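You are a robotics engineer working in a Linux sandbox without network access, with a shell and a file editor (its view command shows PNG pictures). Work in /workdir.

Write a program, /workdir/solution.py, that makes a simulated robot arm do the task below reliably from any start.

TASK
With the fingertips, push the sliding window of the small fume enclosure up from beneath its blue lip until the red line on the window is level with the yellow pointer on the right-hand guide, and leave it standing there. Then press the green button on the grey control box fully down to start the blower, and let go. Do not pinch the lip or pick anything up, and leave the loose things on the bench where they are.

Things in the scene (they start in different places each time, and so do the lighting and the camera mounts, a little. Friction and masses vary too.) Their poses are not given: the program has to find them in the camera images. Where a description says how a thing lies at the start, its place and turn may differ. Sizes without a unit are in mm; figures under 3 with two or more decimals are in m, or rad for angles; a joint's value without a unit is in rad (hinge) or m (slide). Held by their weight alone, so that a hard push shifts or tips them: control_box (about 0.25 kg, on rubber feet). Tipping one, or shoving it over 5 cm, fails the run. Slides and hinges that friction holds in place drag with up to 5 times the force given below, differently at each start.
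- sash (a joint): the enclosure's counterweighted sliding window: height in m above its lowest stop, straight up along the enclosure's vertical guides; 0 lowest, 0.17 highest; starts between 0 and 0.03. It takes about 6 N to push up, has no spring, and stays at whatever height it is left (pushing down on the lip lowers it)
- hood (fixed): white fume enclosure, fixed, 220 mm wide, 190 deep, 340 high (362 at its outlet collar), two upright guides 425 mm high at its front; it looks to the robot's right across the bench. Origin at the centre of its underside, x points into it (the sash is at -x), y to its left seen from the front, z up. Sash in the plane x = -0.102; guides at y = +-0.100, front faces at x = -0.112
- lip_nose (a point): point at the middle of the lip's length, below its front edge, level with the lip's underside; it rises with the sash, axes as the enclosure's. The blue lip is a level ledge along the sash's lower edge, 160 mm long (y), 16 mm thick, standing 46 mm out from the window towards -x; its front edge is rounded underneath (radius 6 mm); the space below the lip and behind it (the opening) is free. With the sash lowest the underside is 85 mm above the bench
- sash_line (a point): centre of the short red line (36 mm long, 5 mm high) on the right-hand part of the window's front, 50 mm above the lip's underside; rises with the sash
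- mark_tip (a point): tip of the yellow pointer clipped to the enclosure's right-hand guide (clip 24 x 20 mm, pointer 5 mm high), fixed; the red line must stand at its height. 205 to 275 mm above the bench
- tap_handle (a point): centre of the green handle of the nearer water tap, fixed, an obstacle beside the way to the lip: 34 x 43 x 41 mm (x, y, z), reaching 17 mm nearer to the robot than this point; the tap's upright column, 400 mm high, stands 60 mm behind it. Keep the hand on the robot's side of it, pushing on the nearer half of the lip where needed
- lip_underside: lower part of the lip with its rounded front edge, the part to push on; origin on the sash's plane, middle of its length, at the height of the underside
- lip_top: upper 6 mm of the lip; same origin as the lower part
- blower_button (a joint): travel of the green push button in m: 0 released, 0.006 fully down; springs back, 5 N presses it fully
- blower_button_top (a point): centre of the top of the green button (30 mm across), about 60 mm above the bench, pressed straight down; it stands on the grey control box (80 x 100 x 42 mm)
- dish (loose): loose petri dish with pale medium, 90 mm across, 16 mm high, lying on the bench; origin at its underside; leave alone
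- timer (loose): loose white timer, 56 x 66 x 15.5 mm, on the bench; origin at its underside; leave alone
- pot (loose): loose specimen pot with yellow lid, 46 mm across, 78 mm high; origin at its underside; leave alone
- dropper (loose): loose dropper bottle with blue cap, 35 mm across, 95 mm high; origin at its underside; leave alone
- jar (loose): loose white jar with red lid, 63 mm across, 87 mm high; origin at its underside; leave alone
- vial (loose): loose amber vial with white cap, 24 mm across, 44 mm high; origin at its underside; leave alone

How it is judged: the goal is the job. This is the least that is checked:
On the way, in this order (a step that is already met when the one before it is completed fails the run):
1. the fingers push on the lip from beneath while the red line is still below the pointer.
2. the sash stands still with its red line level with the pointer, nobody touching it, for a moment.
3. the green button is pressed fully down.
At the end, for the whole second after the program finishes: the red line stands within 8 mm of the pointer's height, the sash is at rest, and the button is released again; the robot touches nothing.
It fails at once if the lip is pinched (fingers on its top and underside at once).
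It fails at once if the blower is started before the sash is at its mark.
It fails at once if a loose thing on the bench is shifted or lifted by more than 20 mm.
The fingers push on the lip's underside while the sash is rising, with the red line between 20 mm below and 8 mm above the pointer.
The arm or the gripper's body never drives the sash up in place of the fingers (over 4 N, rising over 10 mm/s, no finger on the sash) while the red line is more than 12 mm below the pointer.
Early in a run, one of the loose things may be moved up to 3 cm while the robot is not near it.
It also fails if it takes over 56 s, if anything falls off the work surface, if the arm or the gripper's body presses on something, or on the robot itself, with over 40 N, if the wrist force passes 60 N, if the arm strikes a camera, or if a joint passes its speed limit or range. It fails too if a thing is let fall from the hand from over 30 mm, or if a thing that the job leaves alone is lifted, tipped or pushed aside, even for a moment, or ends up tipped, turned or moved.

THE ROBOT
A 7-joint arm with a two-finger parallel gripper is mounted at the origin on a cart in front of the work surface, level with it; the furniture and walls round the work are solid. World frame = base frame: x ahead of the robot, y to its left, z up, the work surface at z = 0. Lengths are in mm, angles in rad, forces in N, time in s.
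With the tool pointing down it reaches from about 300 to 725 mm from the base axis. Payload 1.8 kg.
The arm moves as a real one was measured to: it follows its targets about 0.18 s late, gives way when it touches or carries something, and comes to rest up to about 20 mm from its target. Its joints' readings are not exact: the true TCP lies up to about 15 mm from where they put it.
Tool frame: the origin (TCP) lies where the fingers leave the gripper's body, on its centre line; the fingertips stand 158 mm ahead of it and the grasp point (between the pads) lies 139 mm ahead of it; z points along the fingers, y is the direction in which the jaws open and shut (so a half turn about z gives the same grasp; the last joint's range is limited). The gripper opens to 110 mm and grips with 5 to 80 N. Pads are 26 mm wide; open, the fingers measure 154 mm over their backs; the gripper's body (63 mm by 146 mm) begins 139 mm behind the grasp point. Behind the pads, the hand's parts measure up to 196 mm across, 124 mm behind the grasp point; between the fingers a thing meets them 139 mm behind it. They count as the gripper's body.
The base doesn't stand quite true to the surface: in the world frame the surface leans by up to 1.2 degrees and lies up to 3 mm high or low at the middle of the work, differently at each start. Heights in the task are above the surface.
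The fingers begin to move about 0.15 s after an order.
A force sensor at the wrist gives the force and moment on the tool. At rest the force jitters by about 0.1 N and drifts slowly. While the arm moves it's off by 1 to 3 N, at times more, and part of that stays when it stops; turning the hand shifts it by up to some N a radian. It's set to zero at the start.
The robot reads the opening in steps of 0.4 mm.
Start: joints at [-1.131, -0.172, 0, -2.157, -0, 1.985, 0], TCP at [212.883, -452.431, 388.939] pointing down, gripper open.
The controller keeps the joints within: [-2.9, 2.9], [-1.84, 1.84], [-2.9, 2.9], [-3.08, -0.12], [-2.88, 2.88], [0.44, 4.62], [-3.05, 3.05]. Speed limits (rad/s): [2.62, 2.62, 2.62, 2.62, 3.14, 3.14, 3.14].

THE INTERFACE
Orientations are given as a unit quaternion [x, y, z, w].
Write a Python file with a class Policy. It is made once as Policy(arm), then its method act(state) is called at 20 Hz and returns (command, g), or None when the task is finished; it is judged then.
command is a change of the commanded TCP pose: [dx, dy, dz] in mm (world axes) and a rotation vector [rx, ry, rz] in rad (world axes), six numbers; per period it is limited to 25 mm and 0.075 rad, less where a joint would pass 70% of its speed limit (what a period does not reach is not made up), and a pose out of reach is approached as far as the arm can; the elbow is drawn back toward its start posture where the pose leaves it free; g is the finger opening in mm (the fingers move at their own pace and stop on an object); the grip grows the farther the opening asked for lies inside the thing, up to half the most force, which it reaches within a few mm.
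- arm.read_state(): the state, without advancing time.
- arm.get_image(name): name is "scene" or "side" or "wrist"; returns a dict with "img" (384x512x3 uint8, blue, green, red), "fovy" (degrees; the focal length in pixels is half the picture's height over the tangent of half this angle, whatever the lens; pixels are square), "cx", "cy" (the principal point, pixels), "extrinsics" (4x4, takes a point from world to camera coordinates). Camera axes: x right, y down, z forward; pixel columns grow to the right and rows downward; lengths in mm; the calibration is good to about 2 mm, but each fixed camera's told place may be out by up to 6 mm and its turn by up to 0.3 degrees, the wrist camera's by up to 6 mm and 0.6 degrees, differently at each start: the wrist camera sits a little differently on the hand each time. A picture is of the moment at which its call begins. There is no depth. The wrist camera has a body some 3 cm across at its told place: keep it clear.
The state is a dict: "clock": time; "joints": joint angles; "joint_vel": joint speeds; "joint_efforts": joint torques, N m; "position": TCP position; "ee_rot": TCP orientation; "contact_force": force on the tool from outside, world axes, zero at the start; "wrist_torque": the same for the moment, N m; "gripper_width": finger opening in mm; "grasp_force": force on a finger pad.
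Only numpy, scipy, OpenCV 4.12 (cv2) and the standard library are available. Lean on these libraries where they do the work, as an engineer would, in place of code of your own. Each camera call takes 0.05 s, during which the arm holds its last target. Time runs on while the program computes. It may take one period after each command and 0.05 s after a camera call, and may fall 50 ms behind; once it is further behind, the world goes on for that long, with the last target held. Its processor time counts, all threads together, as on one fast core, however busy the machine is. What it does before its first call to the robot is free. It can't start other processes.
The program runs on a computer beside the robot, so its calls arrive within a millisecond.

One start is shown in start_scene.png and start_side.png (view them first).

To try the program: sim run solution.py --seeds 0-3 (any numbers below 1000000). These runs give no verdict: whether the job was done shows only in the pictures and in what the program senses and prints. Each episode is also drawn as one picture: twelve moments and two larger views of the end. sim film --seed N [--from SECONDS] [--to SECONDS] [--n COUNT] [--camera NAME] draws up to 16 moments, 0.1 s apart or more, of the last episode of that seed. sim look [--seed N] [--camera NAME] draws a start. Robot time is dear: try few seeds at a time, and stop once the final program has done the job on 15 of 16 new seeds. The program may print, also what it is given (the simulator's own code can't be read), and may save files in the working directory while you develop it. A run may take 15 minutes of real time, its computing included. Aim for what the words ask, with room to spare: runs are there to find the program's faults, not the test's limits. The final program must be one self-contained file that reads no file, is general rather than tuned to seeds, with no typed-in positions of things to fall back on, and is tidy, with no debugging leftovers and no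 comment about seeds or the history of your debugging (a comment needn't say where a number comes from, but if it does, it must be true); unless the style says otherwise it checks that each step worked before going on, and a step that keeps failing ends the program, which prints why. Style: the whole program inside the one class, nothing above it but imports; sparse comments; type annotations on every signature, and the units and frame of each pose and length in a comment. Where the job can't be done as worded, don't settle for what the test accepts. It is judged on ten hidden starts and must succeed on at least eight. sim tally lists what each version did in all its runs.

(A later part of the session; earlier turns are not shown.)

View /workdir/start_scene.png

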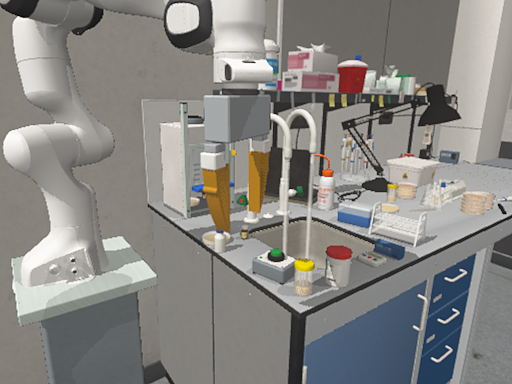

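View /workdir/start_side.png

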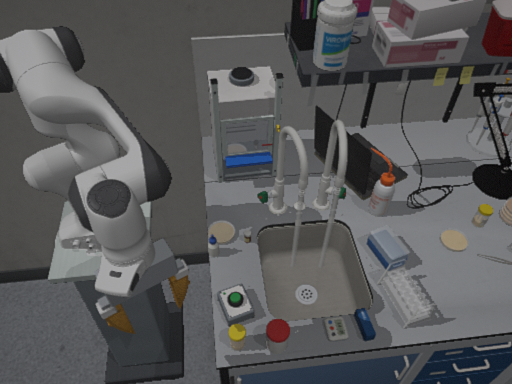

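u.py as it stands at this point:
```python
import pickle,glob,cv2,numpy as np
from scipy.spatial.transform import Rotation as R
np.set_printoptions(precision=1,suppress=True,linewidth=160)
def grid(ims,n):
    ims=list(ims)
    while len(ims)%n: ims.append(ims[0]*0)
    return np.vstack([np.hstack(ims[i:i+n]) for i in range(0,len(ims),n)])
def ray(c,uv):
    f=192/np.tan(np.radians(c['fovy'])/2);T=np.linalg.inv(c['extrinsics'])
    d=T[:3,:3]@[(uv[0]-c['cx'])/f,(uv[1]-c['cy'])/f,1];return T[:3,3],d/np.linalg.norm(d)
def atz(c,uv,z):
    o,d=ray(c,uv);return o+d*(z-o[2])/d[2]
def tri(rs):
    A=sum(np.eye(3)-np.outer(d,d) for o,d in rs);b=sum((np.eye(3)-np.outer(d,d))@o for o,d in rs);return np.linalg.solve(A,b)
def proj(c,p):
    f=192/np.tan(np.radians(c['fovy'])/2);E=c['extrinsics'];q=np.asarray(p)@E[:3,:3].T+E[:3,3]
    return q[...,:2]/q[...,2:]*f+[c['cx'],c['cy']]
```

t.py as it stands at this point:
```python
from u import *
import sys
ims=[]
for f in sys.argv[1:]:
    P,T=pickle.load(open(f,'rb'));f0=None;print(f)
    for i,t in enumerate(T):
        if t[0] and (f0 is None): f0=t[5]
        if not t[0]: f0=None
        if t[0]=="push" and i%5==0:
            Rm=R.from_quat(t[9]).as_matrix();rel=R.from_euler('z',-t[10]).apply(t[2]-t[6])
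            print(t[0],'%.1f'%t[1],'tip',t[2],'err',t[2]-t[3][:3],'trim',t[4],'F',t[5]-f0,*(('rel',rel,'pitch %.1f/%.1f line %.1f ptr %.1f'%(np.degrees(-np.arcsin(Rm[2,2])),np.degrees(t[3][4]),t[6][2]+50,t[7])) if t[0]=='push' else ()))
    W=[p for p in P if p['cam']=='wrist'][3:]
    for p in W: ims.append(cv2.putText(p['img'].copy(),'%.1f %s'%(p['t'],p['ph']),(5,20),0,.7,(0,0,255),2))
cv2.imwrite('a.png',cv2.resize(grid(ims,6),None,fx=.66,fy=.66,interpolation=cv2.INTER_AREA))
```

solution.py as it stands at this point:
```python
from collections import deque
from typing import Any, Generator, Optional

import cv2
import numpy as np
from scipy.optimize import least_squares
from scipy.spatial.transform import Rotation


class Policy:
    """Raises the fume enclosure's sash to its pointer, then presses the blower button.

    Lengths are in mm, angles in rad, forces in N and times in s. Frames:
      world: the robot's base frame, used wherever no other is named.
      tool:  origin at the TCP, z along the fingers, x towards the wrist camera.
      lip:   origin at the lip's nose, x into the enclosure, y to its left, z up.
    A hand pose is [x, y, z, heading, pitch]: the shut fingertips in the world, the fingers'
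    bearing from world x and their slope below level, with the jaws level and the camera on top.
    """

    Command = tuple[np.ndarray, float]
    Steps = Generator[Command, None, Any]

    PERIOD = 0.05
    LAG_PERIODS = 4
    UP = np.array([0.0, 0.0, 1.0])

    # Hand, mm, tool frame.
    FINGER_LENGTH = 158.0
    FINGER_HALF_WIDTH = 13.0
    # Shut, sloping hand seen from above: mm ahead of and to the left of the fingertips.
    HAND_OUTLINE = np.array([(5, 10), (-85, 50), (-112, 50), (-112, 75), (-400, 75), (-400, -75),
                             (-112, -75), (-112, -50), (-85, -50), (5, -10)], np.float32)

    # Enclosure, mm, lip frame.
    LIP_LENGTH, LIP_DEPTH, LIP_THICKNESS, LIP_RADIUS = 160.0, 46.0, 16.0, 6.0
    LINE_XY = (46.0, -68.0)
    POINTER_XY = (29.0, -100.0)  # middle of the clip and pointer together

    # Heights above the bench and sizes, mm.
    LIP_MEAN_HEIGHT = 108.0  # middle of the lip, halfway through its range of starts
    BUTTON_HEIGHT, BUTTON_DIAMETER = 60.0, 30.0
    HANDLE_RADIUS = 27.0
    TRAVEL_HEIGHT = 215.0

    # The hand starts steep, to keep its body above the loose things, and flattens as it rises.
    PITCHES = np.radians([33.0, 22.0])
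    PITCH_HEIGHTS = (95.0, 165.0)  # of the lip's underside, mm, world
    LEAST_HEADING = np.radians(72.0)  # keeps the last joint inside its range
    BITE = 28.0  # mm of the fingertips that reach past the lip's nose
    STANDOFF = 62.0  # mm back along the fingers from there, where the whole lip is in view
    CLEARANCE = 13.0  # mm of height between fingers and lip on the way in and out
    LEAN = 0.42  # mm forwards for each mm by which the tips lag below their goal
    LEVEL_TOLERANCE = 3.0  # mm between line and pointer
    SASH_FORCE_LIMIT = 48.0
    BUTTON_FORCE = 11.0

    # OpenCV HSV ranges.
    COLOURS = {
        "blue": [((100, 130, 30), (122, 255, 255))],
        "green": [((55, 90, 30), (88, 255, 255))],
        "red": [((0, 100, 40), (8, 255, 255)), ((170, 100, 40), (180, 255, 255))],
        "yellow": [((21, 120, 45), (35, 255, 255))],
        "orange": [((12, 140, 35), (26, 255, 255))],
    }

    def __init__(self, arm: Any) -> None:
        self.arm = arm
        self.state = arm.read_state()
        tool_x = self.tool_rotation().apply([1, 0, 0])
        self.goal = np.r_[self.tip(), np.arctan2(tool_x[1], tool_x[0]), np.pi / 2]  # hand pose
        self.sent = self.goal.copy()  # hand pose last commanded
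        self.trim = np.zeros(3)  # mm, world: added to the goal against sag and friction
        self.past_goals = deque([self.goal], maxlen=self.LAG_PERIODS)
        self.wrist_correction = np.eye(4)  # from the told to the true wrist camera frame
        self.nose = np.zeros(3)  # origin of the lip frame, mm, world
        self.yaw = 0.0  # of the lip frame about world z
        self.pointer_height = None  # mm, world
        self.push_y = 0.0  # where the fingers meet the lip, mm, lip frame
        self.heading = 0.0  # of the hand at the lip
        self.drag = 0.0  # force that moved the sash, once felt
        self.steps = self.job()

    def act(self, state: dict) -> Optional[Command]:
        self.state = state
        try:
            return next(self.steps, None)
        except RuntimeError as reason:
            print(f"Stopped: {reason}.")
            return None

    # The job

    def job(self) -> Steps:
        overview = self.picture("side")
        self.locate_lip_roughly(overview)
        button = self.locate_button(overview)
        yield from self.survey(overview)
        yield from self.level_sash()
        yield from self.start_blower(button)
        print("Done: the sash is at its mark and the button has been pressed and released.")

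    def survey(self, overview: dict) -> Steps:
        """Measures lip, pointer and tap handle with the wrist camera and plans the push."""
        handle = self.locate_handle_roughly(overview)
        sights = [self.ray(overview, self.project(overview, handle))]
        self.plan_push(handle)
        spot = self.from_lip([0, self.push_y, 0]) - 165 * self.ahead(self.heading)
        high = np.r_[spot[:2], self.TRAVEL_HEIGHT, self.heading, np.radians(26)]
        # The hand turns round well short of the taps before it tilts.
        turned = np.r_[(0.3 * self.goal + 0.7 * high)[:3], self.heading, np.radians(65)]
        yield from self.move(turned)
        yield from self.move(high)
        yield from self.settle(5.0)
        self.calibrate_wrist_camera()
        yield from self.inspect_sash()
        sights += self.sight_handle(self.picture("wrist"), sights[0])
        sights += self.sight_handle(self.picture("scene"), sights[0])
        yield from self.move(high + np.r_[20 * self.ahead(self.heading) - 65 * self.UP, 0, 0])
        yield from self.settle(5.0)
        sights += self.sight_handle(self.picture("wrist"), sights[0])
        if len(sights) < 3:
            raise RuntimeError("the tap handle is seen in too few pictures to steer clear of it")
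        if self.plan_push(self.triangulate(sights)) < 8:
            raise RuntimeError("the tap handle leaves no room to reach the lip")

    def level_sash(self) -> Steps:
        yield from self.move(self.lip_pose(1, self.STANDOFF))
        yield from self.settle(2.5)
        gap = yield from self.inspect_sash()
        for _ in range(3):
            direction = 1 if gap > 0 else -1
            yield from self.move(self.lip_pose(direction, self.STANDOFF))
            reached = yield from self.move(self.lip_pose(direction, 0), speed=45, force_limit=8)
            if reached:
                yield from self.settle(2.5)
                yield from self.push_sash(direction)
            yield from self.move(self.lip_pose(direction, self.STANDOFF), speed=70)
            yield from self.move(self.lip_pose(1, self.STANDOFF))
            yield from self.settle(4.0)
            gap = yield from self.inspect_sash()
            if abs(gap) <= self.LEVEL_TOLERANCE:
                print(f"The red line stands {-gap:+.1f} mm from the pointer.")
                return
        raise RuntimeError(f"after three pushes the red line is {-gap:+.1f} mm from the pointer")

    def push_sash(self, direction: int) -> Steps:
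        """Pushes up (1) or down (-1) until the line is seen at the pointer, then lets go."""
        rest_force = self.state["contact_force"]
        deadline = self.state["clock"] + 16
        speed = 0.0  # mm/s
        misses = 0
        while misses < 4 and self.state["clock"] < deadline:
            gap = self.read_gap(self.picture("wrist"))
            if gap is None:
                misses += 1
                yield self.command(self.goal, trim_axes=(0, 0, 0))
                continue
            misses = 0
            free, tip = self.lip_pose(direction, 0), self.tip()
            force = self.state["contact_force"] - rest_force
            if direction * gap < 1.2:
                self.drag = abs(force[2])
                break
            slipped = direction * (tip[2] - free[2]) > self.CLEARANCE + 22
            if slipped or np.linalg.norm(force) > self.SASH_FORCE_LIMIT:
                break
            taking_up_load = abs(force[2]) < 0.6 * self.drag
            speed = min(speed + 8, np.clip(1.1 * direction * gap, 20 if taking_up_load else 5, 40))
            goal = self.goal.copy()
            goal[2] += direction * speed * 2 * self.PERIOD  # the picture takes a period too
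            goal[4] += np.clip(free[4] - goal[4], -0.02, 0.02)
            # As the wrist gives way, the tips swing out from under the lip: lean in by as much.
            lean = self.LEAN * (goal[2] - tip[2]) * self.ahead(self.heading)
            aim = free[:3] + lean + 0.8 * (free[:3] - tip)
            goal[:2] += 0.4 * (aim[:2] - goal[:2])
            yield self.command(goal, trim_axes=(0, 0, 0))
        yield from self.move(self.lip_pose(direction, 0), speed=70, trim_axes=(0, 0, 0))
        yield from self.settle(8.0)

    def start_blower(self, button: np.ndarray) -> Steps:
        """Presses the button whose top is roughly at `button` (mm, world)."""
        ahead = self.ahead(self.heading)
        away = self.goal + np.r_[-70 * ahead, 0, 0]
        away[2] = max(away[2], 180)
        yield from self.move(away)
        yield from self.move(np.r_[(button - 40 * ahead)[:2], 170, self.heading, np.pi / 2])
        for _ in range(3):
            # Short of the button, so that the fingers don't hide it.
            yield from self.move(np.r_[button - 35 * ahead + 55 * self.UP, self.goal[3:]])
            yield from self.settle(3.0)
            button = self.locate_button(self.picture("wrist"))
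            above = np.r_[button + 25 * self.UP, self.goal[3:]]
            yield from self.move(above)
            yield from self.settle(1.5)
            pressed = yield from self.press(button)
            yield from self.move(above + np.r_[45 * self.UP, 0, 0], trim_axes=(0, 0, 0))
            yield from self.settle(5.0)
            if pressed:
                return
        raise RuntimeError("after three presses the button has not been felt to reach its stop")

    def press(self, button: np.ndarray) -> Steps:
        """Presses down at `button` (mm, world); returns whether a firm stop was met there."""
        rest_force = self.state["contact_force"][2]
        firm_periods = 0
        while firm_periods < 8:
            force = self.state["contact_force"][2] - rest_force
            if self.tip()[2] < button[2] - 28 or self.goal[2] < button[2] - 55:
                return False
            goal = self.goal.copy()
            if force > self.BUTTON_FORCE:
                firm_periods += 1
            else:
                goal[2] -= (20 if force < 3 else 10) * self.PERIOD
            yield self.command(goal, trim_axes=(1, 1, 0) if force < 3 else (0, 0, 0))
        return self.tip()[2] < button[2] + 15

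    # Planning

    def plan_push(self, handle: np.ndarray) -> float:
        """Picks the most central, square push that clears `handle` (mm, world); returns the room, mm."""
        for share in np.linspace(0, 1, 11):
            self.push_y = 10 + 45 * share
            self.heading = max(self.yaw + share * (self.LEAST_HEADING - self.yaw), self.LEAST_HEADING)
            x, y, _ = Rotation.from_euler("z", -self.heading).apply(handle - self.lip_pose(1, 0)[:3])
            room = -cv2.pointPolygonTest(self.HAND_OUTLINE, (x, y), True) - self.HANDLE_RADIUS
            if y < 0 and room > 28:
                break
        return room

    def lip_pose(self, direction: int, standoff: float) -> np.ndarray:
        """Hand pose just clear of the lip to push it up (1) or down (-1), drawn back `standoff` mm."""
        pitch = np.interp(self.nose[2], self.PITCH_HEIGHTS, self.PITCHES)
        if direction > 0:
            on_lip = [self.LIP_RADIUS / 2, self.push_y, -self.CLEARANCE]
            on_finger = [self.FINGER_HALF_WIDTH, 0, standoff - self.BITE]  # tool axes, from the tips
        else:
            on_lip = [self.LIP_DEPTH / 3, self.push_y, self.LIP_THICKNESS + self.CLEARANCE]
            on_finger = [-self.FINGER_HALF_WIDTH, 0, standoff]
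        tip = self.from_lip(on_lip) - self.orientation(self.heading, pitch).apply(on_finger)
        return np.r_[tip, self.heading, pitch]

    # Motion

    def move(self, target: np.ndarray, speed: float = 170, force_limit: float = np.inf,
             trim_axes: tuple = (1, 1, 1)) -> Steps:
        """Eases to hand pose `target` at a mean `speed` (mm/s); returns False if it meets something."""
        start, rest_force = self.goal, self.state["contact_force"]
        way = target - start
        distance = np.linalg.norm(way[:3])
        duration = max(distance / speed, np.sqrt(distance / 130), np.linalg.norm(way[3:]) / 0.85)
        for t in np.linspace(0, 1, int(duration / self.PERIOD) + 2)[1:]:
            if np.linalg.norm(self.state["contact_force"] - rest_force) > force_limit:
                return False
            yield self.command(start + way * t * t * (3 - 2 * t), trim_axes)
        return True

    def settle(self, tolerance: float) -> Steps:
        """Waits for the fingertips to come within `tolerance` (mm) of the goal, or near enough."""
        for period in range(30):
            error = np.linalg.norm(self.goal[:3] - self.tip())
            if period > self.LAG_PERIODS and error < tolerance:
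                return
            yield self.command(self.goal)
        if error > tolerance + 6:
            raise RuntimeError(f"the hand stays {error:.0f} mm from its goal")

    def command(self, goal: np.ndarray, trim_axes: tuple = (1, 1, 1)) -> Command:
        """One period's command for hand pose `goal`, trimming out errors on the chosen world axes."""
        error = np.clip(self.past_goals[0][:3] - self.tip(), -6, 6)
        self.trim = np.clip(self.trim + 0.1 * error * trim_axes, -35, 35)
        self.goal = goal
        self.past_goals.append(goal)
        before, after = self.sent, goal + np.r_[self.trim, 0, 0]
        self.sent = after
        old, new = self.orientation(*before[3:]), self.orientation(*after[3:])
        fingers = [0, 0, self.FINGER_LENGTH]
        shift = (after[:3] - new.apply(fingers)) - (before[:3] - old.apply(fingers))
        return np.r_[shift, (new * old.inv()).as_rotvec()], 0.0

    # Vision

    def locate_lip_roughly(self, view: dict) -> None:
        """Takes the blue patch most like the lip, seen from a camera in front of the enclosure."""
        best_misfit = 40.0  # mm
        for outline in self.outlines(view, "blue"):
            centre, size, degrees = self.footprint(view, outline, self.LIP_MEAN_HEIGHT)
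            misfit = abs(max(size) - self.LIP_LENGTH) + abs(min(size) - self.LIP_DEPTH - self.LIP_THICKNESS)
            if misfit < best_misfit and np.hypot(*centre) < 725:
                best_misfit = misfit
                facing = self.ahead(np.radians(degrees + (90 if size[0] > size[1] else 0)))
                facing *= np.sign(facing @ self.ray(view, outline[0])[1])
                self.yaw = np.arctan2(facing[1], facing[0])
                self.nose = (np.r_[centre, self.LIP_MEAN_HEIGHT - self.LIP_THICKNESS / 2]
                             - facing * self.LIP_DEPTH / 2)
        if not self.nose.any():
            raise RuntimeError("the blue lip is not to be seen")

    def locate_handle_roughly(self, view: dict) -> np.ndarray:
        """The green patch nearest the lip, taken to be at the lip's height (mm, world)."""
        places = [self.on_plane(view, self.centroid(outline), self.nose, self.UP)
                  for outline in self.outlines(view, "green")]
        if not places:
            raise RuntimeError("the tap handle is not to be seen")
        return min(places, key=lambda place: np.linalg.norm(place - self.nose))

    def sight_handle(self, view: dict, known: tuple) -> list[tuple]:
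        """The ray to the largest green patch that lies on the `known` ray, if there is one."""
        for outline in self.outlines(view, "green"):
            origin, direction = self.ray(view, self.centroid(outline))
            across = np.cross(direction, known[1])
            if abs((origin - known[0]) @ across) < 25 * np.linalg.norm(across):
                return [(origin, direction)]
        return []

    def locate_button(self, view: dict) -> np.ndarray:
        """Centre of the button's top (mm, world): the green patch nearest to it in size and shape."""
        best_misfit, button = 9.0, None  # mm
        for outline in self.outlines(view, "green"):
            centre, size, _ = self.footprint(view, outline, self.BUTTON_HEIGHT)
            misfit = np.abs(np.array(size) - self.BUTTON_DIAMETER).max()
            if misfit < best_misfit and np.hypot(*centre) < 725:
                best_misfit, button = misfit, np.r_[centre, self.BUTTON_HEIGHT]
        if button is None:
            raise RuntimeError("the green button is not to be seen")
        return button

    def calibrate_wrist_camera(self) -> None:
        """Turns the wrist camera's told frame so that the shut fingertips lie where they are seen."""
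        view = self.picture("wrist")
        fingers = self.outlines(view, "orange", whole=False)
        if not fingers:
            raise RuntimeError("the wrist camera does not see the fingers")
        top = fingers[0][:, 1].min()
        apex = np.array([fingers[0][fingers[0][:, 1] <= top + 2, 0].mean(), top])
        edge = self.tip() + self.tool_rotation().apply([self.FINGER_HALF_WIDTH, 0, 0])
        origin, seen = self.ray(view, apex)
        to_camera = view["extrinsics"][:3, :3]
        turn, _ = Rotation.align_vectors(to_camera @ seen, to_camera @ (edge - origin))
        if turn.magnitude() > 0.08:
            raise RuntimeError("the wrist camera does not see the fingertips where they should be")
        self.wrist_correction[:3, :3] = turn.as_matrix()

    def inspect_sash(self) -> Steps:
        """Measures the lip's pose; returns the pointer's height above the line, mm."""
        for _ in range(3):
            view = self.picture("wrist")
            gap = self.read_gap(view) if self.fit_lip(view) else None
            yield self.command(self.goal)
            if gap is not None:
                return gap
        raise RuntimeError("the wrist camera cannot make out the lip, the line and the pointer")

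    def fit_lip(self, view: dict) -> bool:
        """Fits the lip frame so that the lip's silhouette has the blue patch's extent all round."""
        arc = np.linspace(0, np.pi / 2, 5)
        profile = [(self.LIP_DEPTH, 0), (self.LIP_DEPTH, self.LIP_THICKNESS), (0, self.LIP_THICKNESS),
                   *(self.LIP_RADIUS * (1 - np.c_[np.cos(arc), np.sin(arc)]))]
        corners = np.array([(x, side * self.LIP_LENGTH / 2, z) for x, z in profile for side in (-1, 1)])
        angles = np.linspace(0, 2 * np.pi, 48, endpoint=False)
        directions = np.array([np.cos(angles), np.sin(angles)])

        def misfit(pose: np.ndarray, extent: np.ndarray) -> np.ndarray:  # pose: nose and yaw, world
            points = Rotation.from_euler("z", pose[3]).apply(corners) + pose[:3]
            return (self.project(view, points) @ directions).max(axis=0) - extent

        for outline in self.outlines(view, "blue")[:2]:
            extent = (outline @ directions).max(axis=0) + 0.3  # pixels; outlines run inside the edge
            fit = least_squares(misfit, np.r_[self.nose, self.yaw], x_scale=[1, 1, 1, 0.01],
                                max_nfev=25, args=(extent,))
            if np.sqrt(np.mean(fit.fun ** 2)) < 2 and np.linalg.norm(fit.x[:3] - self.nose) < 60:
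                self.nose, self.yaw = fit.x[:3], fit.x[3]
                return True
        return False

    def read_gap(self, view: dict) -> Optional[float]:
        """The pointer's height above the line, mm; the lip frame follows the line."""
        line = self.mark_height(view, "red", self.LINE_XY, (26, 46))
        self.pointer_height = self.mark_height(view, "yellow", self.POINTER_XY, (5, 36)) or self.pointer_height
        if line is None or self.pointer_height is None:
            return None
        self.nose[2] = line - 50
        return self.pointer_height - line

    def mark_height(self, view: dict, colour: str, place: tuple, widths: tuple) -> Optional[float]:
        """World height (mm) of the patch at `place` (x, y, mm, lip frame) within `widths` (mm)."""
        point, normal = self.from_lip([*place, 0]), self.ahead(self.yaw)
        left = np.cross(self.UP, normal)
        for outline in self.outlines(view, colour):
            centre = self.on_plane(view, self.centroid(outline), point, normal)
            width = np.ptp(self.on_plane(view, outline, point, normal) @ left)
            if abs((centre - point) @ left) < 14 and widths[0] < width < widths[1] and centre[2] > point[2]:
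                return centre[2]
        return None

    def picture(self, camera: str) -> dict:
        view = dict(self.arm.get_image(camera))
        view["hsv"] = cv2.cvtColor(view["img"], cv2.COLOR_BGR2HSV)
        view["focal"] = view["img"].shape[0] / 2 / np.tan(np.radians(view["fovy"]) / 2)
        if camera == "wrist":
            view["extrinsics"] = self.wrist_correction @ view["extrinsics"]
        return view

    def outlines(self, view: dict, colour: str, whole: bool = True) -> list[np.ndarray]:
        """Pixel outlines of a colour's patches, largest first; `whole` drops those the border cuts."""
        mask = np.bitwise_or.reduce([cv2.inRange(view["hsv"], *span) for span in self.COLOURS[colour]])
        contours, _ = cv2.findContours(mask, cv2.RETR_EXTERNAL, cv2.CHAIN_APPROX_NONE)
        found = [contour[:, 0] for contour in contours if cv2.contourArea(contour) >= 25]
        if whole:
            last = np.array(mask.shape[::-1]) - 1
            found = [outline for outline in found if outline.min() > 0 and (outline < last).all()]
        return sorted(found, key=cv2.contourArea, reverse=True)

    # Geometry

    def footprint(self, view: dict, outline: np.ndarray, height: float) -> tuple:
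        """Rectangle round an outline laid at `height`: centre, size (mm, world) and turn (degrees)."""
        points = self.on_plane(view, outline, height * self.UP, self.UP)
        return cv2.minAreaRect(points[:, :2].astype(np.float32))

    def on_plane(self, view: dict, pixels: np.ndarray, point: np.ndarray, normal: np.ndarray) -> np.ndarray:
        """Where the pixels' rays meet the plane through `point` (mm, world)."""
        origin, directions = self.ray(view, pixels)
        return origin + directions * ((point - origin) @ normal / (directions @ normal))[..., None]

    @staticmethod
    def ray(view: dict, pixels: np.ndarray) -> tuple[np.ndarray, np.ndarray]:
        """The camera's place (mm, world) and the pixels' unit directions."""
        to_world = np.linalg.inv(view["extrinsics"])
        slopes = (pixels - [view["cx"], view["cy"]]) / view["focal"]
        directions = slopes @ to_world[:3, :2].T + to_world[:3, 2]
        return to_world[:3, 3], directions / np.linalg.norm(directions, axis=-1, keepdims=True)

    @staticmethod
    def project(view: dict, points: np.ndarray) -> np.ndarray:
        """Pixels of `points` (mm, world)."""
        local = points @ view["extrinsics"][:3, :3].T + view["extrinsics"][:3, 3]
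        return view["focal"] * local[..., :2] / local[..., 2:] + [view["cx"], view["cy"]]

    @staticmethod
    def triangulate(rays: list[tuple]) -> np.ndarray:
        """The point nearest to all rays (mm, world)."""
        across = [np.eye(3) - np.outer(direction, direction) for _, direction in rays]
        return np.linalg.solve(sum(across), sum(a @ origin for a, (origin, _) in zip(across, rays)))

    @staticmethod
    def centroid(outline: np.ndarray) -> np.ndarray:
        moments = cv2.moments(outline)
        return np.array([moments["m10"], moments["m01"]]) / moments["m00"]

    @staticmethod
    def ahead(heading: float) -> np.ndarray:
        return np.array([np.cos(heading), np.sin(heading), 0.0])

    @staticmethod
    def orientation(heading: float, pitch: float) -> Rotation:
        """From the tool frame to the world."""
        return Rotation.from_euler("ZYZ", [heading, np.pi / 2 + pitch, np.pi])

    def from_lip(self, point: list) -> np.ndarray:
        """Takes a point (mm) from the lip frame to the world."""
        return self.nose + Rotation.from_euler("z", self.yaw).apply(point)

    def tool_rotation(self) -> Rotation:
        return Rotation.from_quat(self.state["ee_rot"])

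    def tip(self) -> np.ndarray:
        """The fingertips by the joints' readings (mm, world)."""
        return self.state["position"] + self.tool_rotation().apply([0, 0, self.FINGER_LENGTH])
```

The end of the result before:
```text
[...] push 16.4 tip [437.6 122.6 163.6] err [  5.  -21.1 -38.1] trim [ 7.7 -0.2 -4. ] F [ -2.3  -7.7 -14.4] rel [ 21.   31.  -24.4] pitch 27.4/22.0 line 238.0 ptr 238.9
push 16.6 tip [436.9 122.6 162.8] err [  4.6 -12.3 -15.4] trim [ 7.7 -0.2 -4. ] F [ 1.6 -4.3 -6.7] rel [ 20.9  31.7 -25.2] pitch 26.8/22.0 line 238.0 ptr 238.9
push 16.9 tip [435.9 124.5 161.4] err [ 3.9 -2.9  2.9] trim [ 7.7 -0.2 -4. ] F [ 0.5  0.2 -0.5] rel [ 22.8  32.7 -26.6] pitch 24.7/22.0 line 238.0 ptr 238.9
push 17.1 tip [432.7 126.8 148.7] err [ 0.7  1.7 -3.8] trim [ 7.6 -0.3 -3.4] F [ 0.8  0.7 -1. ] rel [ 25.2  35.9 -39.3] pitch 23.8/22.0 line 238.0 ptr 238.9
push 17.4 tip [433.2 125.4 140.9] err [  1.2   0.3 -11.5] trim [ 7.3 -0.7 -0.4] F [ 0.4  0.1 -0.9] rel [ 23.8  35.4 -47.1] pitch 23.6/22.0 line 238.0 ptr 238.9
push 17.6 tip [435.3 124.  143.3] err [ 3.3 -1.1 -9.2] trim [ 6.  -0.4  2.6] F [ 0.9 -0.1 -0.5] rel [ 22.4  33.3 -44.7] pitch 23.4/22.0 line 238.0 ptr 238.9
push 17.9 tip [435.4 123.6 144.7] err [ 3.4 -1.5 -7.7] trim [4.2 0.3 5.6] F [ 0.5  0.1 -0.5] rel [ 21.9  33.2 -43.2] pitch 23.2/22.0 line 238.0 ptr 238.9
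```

```bash
cd /workdir; cat > w.py <<'E'
from u import *
import sys
ims=[]
for f in sys.argv[1:]:
    P,T=pickle.load(open(f,'rb'));W=[p for p in P if p['cam']=='wrist']
    for t in (6.7,12,16,20):
        p=min(W,key=lambda p:abs(p['t']-t));ims.append(cv2.putText(p['img'].copy(),'%.1f %s'%(p['t'],f),(5,20),0,.7,(0,0,255),2))
cv2.imwrite('a.png',grid(ims,4))
E
python3 w.py d/r*; sim film --seed 5 --from 9 --to 14 --n 6 --camera side
```

View /workdir/a.png

```text
picture: /workdir/pics/part_0_5.png
```

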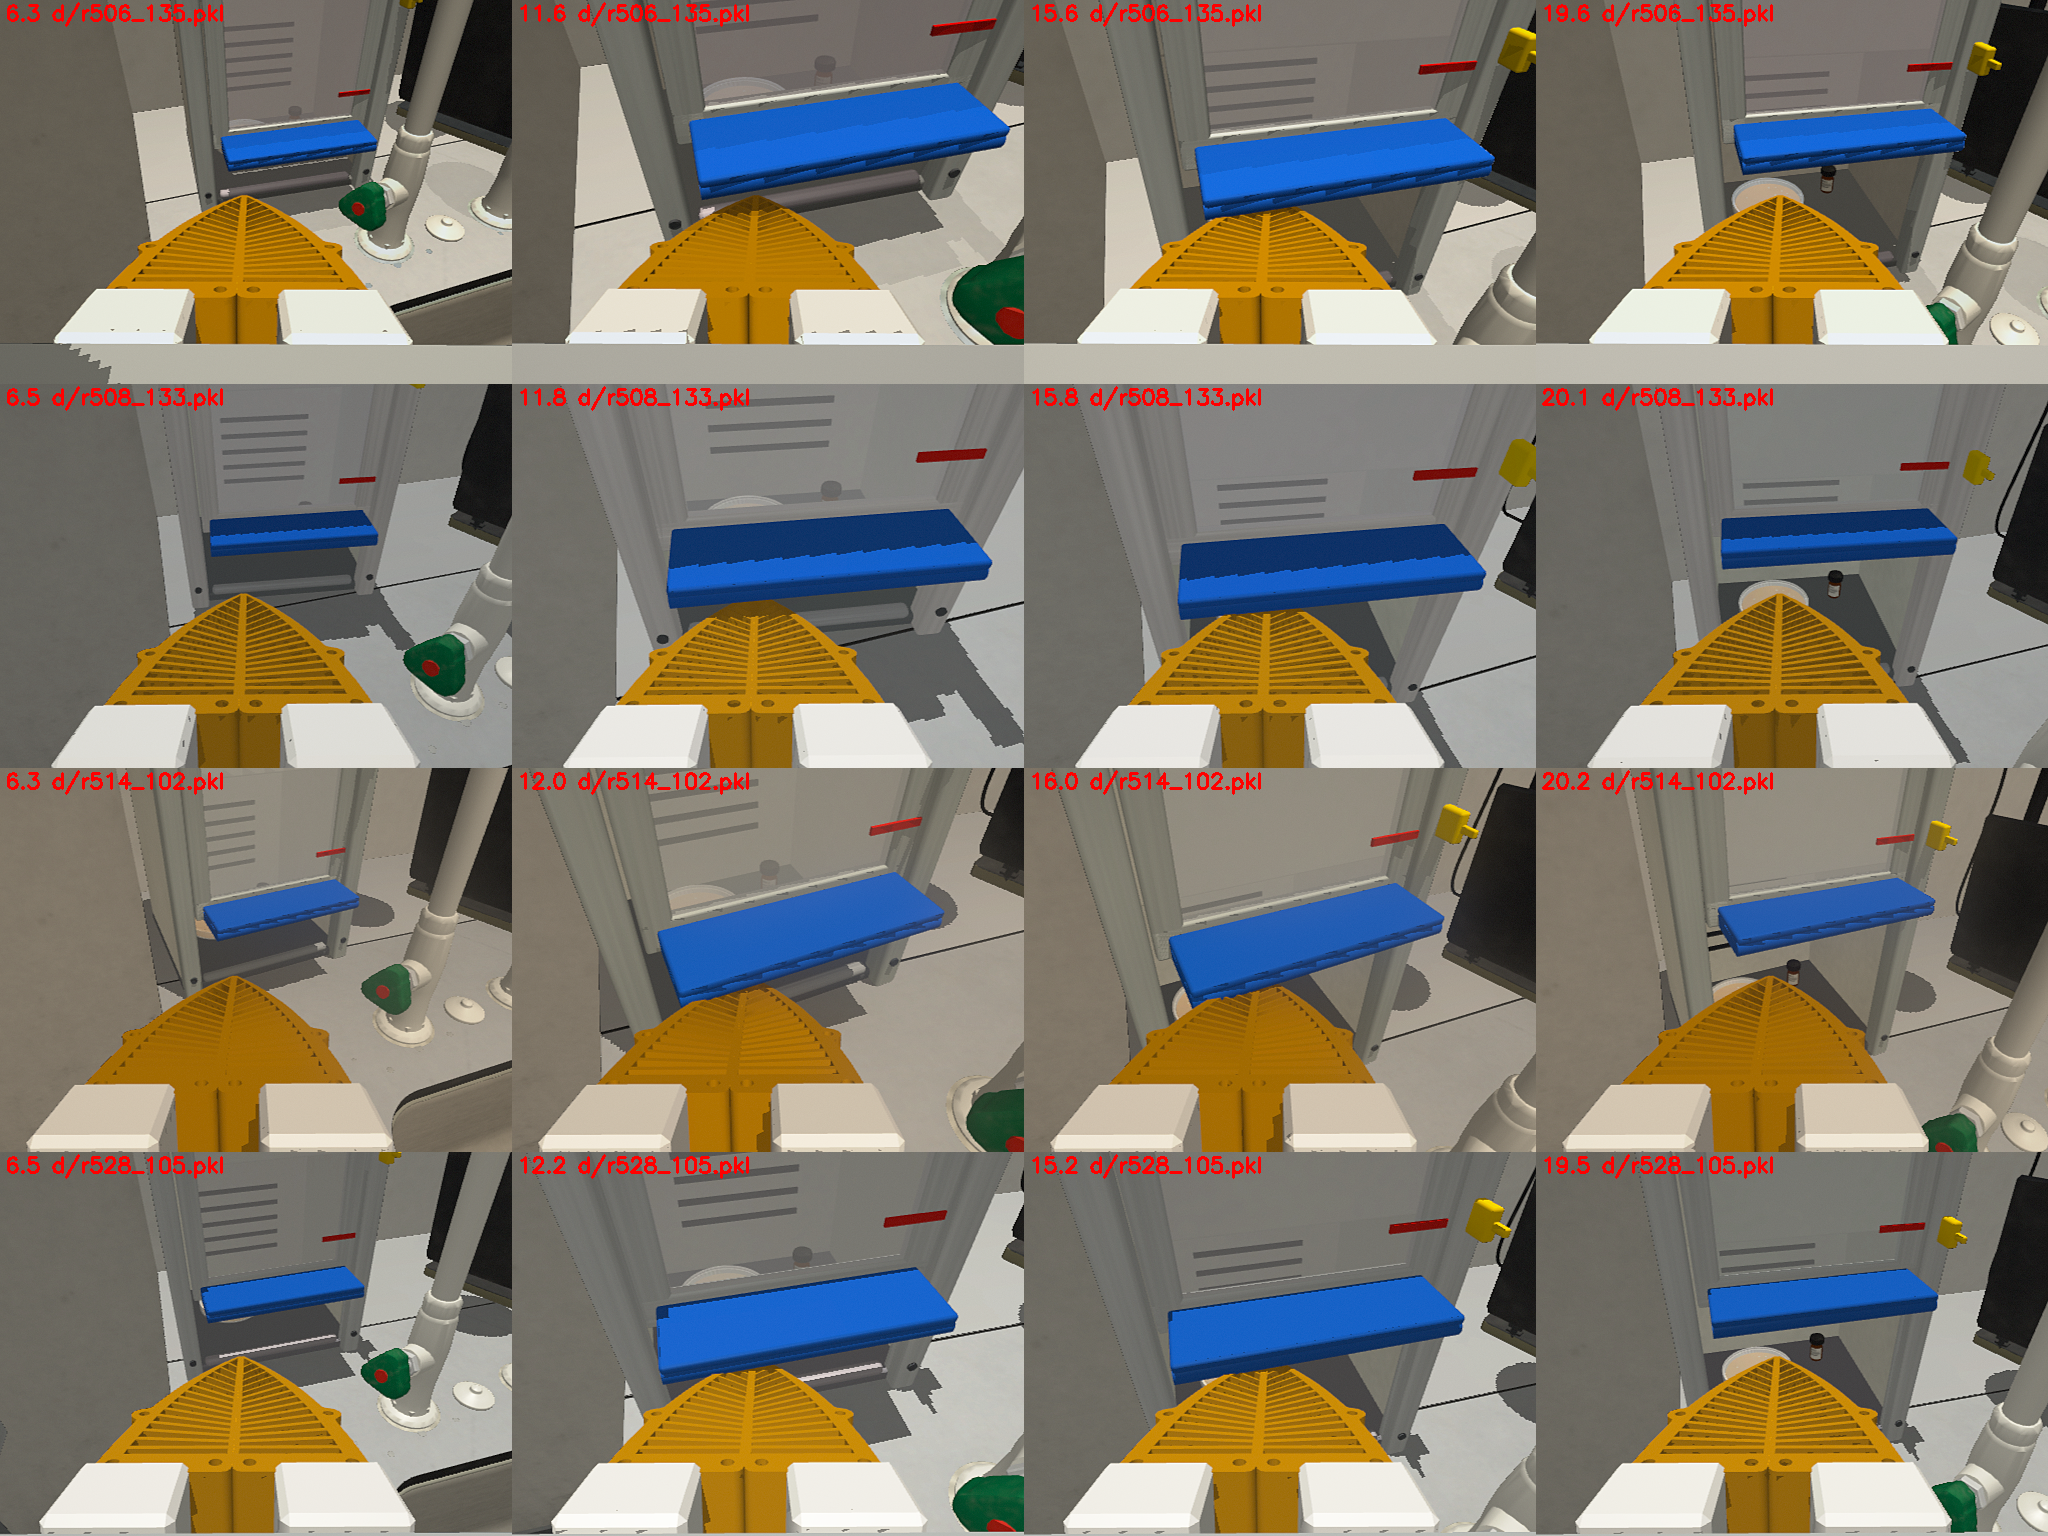

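```bash
cd /workdir; python3 - <<'E'
s=open('solution.py').read()
def rep(a,b):
    global s
    assert s.count(a)==1,a
    s=s.replace(a,b)
rep("LEAST_HEADING = np.radians(72.0)  # keeps the last joint inside its range","LEAST_HEADING = np.radians(66.0)  # turns the hand's body away from the tap, the camera to the pointer")
rep("LEAN = 0.42","LEAN = 0.37")
rep("10 + 45 * share","10 + 48 * share")
rep("(5, 36)","(5, 55)")
rep("0.6 * self.drag","0.85 * self.drag")
rep("        yield from self.settle(8.0)\n","")
rep('''Turns the wrist camera's told frame''','''Shifts the wrist camera's told frame''')
rep('''        origin, seen = self.ray(view, apex)
        to_camera = view["extrinsics"][:3, :3]
        turn, _ = Rotation.align_vectors(to_camera @ seen, to_camera @ (edge - origin))
        if turn.magnitude() > 0.08:
''','''        to_camera = view["extrinsics"][:3, :3]
        shift = to_camera @ (self.on_plane(view, apex, edge, to_camera[2]) - edge)  # mm, camera frame
        if np.linalg.norm(shift) > 20:
''')
rep("self.wrist_correction[:3, :3] = turn.as_matrix()","self.wrist_correction[:3, 3] = shift")
rep('self.outlines(view, "orange", whole=False)','self.outlines(view, "orange")')
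rep('''    def outlines(self, view: dict, colour: str, whole: bool = True) -> list[np.ndarray]:
        """Pixel outlines of a colour's patches, largest first; `whole` drops those the border cuts."""''','''    def outlines(self, view: dict, colour: str) -> list[np.ndarray]:
        """Pixel outlines of a colour's patches, largest first, without those the upper border cuts."""''')
rep('''        found = [contour[:, 0] for contour in contours if cv2.contourArea(contour) >= 25]
        if whole:
            last = np.array(mask.shape[::-1]) - 1
            found = [outline for outline in found if outline.min() > 0 and (outline < last).all()]
''','''        found = [c[:, 0] for c in contours if cv2.contourArea(c) >= 25 and c[:, 0, 1].min() > 0]
''')
open('solution.py','w').write(s)
E
rm d/r*; cat solution.py dbg_tail.py > dbg.py; cp dbg.py stress.py; cat >> stress.py <<'E'
B2=Policy
class Policy(B2):
    n=0
    def push_sash(s,d):
        s.n+=1;yield from super().push_sash(d)
    def read_gap(s,v):
        g=super().read_gap(v)
        return g+100 if g is not None and s.ph=='push' and s.n==1 else g
E
sim run stress.py --seeds 1;  python3 t.py d/r*
```

View /workdir/a.png

```text
seed 1: ran (47.55 s)
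  peaks (forces smoothed over 0.04 s; joint_speed as a share of its limit): {'wrist_N': 50.45, 'joint_speed': 0.36}
  printed:
    plan handle [536.6   4.9 100. ] push_y 53.2 head 69 room 38 nose [489.2 120.2 100. ]
    4.8 inspect [484.  123.9  90.2] yaw 93.2 ptr 255.1 gap 114.9
    plan handle [532.7  12.4  90.6] push_y 48.400000000000006 head 71 room 30 nose [484.  123.9  90.2]
    8.9 inspect [485.6 121.1  97.2] yaw 94.0 ptr 255.1 gap 107.8
    23.9 inspect [488.1 123.3 249.4] yaw 93.0 ptr 261.0 gap -38.4
    33.9 inspect [487.2 124.  209.8] yaw 93.0 ptr 259.0 gap -0.9
    The red line stands +0.9 mm from the pointer.
    press True [ 406.8 -313.9   60. ] [ 408.6 -315.5   62.1] [-2.   2.9 11.9]
    Done: the sash is at its mark and the button has been pressed and released.
    d/r514_102.pkl q7min -2.66 q4min -2.68 cal [0. 0. 0.]
seed 1 drawn, picture: /workdir/pics/film_16_1.png
1 run
d/r514_102.pkl
push 11.2 tip [442.5 137.3  58.3] err [-0.6  0.4 -4.7] trim [ 8.2 -0.1 -4.2] F [-0.1  0.2  0.1] rel [ 19.1  41.9 -40.3] pitch 32.2/32.4 line 148.6 ptr 255.1
push 11.7 tip [445.7 136.9  60.3] err [  3.   -5.4 -21.9] trim [ 8.2 -0.1 -4.2] F [-0.6  0.  -0.8] rel [ 18.5  38.8 -38.3] pitch 32.2/32.4 line 148.6 ptr 255.1
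push 12.2 tip [450.1 136.3  68.9] err [  9.8 -10.1 -33.3] trim [ 8.2 -0.1 -4.2] F [ 0.2 -1.2 -7.6] rel [ 17.6  34.4 -30.1] pitch 32.8/32.4 line 148.9 ptr 255.1
push 12.7 tip [450.9 130.6  76.5] err [ 10.1 -24.2 -45.7] trim [ 8.2 -0.1 -4.2] F [  1.3  -3.4 -13.1] rel [ 11.9  34.  -22.7] pitch 34.4/32.3 line 149.2 ptr 255.1
push 13.2 tip [451.3 130.4  85.4] err [  9.2 -30.8 -56.8] trim [ 8.2 -0.1 -4.2] F [ -0.3  -7.2 -13.8] rel [ 11.6  33.6 -23.1] pitch 35.6/30.9 line 158.5 ptr 255.1
push 13.7 tip [451.9 130.3  96.4] err [  8.8 -35.5 -65.8] trim [ 8.2 -0.1 -4.2] F [ -1.3  -7.9 -14.9] rel [ 11.5  33.  -23. ] pitch 35.5/29.2 line 169.4 ptr 255.1
push 14.2 tip [452.5 131.2 113.4] err [  8.7 -37.6 -68.8] trim [ 8.2 -0.1 -4.2] F [ -2.   -9.6 -13.7] rel [ 12.3  32.4 -22.6] pitch 34.0/26.6 line 186.0 ptr 255.1
push 14.7 tip [453.  132.5 130.7] err [  8.7 -38.1 -71.5] trim [ 8.2 -0.1 -4.2] F [ -3.  -10.7 -14.4] rel [ 13.6  31.7 -21.9] pitch 31.5/23.9 line 202.7 ptr 255.1
push 15.2 tip [453.6 133.7 148.6] err [  8.9 -38.3 -73.6] trim [ 8.2 -0.1 -4.2] F [ -4.5 -12.1 -15. ] rel [ 14.8  31.1 -21.2] pitch 29.1/22.0 line 219.8 ptr 255.1
push 15.7 tip [454.  134.1 166. ] err [  9.3 -38.5 -76.2] trim [ 8.2 -0.1 -4.2] F [ -5.7 -12.9 -14.9] rel [ 15.2  30.6 -21. ] pitch 28.3/22.0 line 237.0 ptr 262.8
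push 16.2 tip [454.4 134.1 185.9] err [ 10.  -38.7 -76.3] trim [ 8.2 -0.1 -4.2] F [ -6.  -12.7 -14.2] rel [ 15.1  30.2 -20.9] pitch 28.3/22.0 line 256.7 ptr 262.9
push 16.7 tip [454.9 134.  205.3] err [ 10.7 -39.  -76.9] trim [ 8.2 -0.1 -4.2] F [ -5.1 -13.2 -14.4] rel [ 15.   29.8 -20.8] pitch 28.3/22.0 line 276.1 ptr 263.0
push 17.2 tip [455.3 133.9 224.4] err [ 11.4 -39.5 -77.8] trim [ 8.2 -0.1 -4.2] F [ -4.2 -13.  -14.9] rel [ 14.8  29.4 -20.6] pitch 28.2/22.0 line 295.0 ptr 263.1
push 17.7 tip [454.8 133.7 232.7] err [  9.9 -42.5 -89.5] trim [ 8.2 -0.1 -4.2] F [  1.5 -11.5 -24.2] rel [ 14.6  29.8 -20.5] pitch 28.8/22.0 line 303.2 ptr 264.5
push 18.2 tip [454.7 133.2 232.6] err [   7.4  -49.8 -109.6] trim [ 8.2 -0.1 -4.2] F [ -0.6 -14.2 -28.7] rel [ 14.2  30.  -20.9] pitch 30.4/22.0 line 303.5 ptr 264.6
push 18.7 tip [454.7 132.5 232.6] err [   5.   -58.1 -129.6] trim [ 8.2 -0.1 -4.2] F [ -2.4 -16.7 -34.2] rel [ 13.5  30.1 -21.2] pitch 32.4/22.0 line 303.8 ptr 264.9
push 19.2 tip [454.7 131.8 232.5] err [   2.6  -66.4 -149.7] trim [ 8.2 -0.1 -4.2] F [ -4.8 -19.5 -39.4] rel [ 12.8  30.1 -21.6] pitch 34.2/22.0 line 304.1 ptr 265.1
push 19.7 tip [454.7 131.  232.4] err [   1.2  -71.4 -161. ] trim [ 8.2 -0.1 -4.2] F [ -7.6 -22.4 -44.5] rel [ 12.   30.2 -21.8] pitch 36.0/22.0 line 304.3 ptr 265.2
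push 19.9 tip [454.7 130.8 232.3] err [   1.6  -69.1 -153.8] trim [ 8.2 -0.1 -4.2] F [ -6.9 -21.7 -44.7] rel [ 11.8  30.2 -21.9] pitch 36.4/22.0 line 304.3 ptr 265.2
push 20.2 tip [454.6 130.8 232.3] err [   2.4  -64.1 -139.7] trim [ 8.2 -0.1 -4.2] F [ -5.7 -20.1 -43.8] rel [ 11.8  30.2 -22. ] pitch 36.3/22.0 line 304.3 ptr 265.2
push 20.4 tip [454.3 130.8 231.9] err [   3.1  -57.4 -121.1] trim [ 8.2 -0.1 -4.2] F [ -2.5 -16.8 -38.6] rel [ 11.8  30.5 -22.4] pitch 35.8/22.0 line 304.3 ptr 265.2
push 20.7 tip [454.4 130.9 231.5] err [  4.4 -49.3 -99.1] trim [ 8.2 -0.1 -4.2] F [ -3.2 -14.8 -29.1] rel [ 11.9  30.4 -22.8] pitch 34.8/22.0 line 304.3 ptr 265.2
push 20.9 tip [454.6 131.6 231.4] err [  5.9 -40.2 -75. ] trim [ 8.2 -0.1 -4.2] F [ -1.8 -12.  -23.2] rel [ 12.6  30.3 -22.9] pitch 32.9/22.0 line 304.3 ptr 265.2
push 21.2 tip [454.6 132.5 231.2] err [  7.3 -30.7 -51.1] trim [ 8.2 -0.1 -4.2] F [ -1.   -9.3 -16.2] rel [ 13.5  30.1 -23. ] pitch 30.6/22.0 line 304.3 ptr 265.2
push 21.4 tip [454.6 133.5 231. ] err [  8.5 -21.8 -28.9] trim [ 8.2 -0.1 -4.2] F [-0.6 -7.4 -8.3] rel [ 14.5  30.1 -23.3] pitch 28.2/22.0 line 304.3 ptr 265.2
push 21.7 tip [454.6 134.9 230.5] err [  9.5 -13.7 -10.4] trim [ 8.2 -0.1 -4.2] F [ 0.  -4.6 -2.7] rel [ 15.8  30.  -23.8] pitch 25.9/22.0 line 304.3 ptr 265.2
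push 21.9 tip [452.5 139.2 226.2] err [ 8.2 -4.4 -0.7] trim [ 8.2 -0.1 -4.2] F [-0.2 -0.7 -0.4] rel [ 20.3  31.8 -28.1] pitch 24.3/22.0 line 304.3 ptr 265.2
push 22.2 tip [449.2 142.4 215.5] err [ 5.3  1.4 -3.9] trim [ 8.2 -0.1 -4.2] F [-0.2 -0.5 -0.1] rel [ 23.7  34.8 -38.7] pitch 23.9/22.0 line 304.3 ptr 265.2
push 27.7 tip [440.6 140.8 289.3] err [ 0.8  2.7 10.8] trim [ 7.1 -0.1  2.7] F [0.  0.1 0.3] rel [19.9 46.5 40.1] pitch 22.2/22.0 line 299.2 ptr 259.8
push 28.2 tip [442.5 137.8 280.1] err [ 5.1  1.4 21.6] trim [ 7.1 -0.1  2.7] F [-2.3  0.2  5.3] rel [16.8 44.8 31. ] pitch 21.9/22.0 line 299.1 ptr 259.6
push 28.7 tip [442.6 137.6 278.1] err [ 7.9  6.6 39.6] trim [ 7.1 -0.1  2.7] F [-3.   0.6 10.1] rel [16.6 44.7 30.6] pitch 20.6/22.0 line 297.5 ptr 259.2
push 29.2 tip [442.  137.5 260.9] err [ 7.5  7.9 38.4] trim [ 7.1 -0.1  2.7] F [-2.1  2.2 10.2] rel [16.5 45.3 30.5] pitch 20.2/22.0 line 280.4 ptr 259.2
push 29.7 tip [441.7 137.7 248.3] err [ 6.3  6.5 32.7] trim [ 7.1 -0.1  2.7] F [-2.2  0.4 10.1] rel [16.8 45.5 30.4] pitch 20.1/22.0 line 267.9 ptr 259.4
push 30.2 tip [441.6 137.9 243.3] err [ 5.8  5.8 30.7] trim [ 7.1 -0.1  2.7] F [-3.3 -0.6 10.1] rel [17.  45.6 30.4] pitch 20.0/22.0 line 263.0 ptr 259.6
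push 30.7 tip [441.6 137.8 240.8] err [ 5.6  5.4 29.4] trim [ 7.1 -0.1  2.7] F [-3.3 -0.1 10.1] rel [16.9 45.6 30.3] pitch 20.0/22.0 line 260.5 ptr 259.6
push 31.0 tip [441.6 137.9 239.9] err [3.4 1.4 8.9] trim [ 7.1 -0.1  2.7] F [-3.2 -1.1 10.2] rel [17.  45.6 29.5] pitch 20.0/22.0 line 260.5 ptr 259.6
push 31.2 tip [442.4 139.2 241.5] err [ 2.  -1.4 -9.2] trim [ 7.1 -0.1  2.7] F [-0.7 -0.5  1.3] rel [18.2 44.8 31. ] pitch 20.4/22.0 line 260.5 ptr 259.6
```

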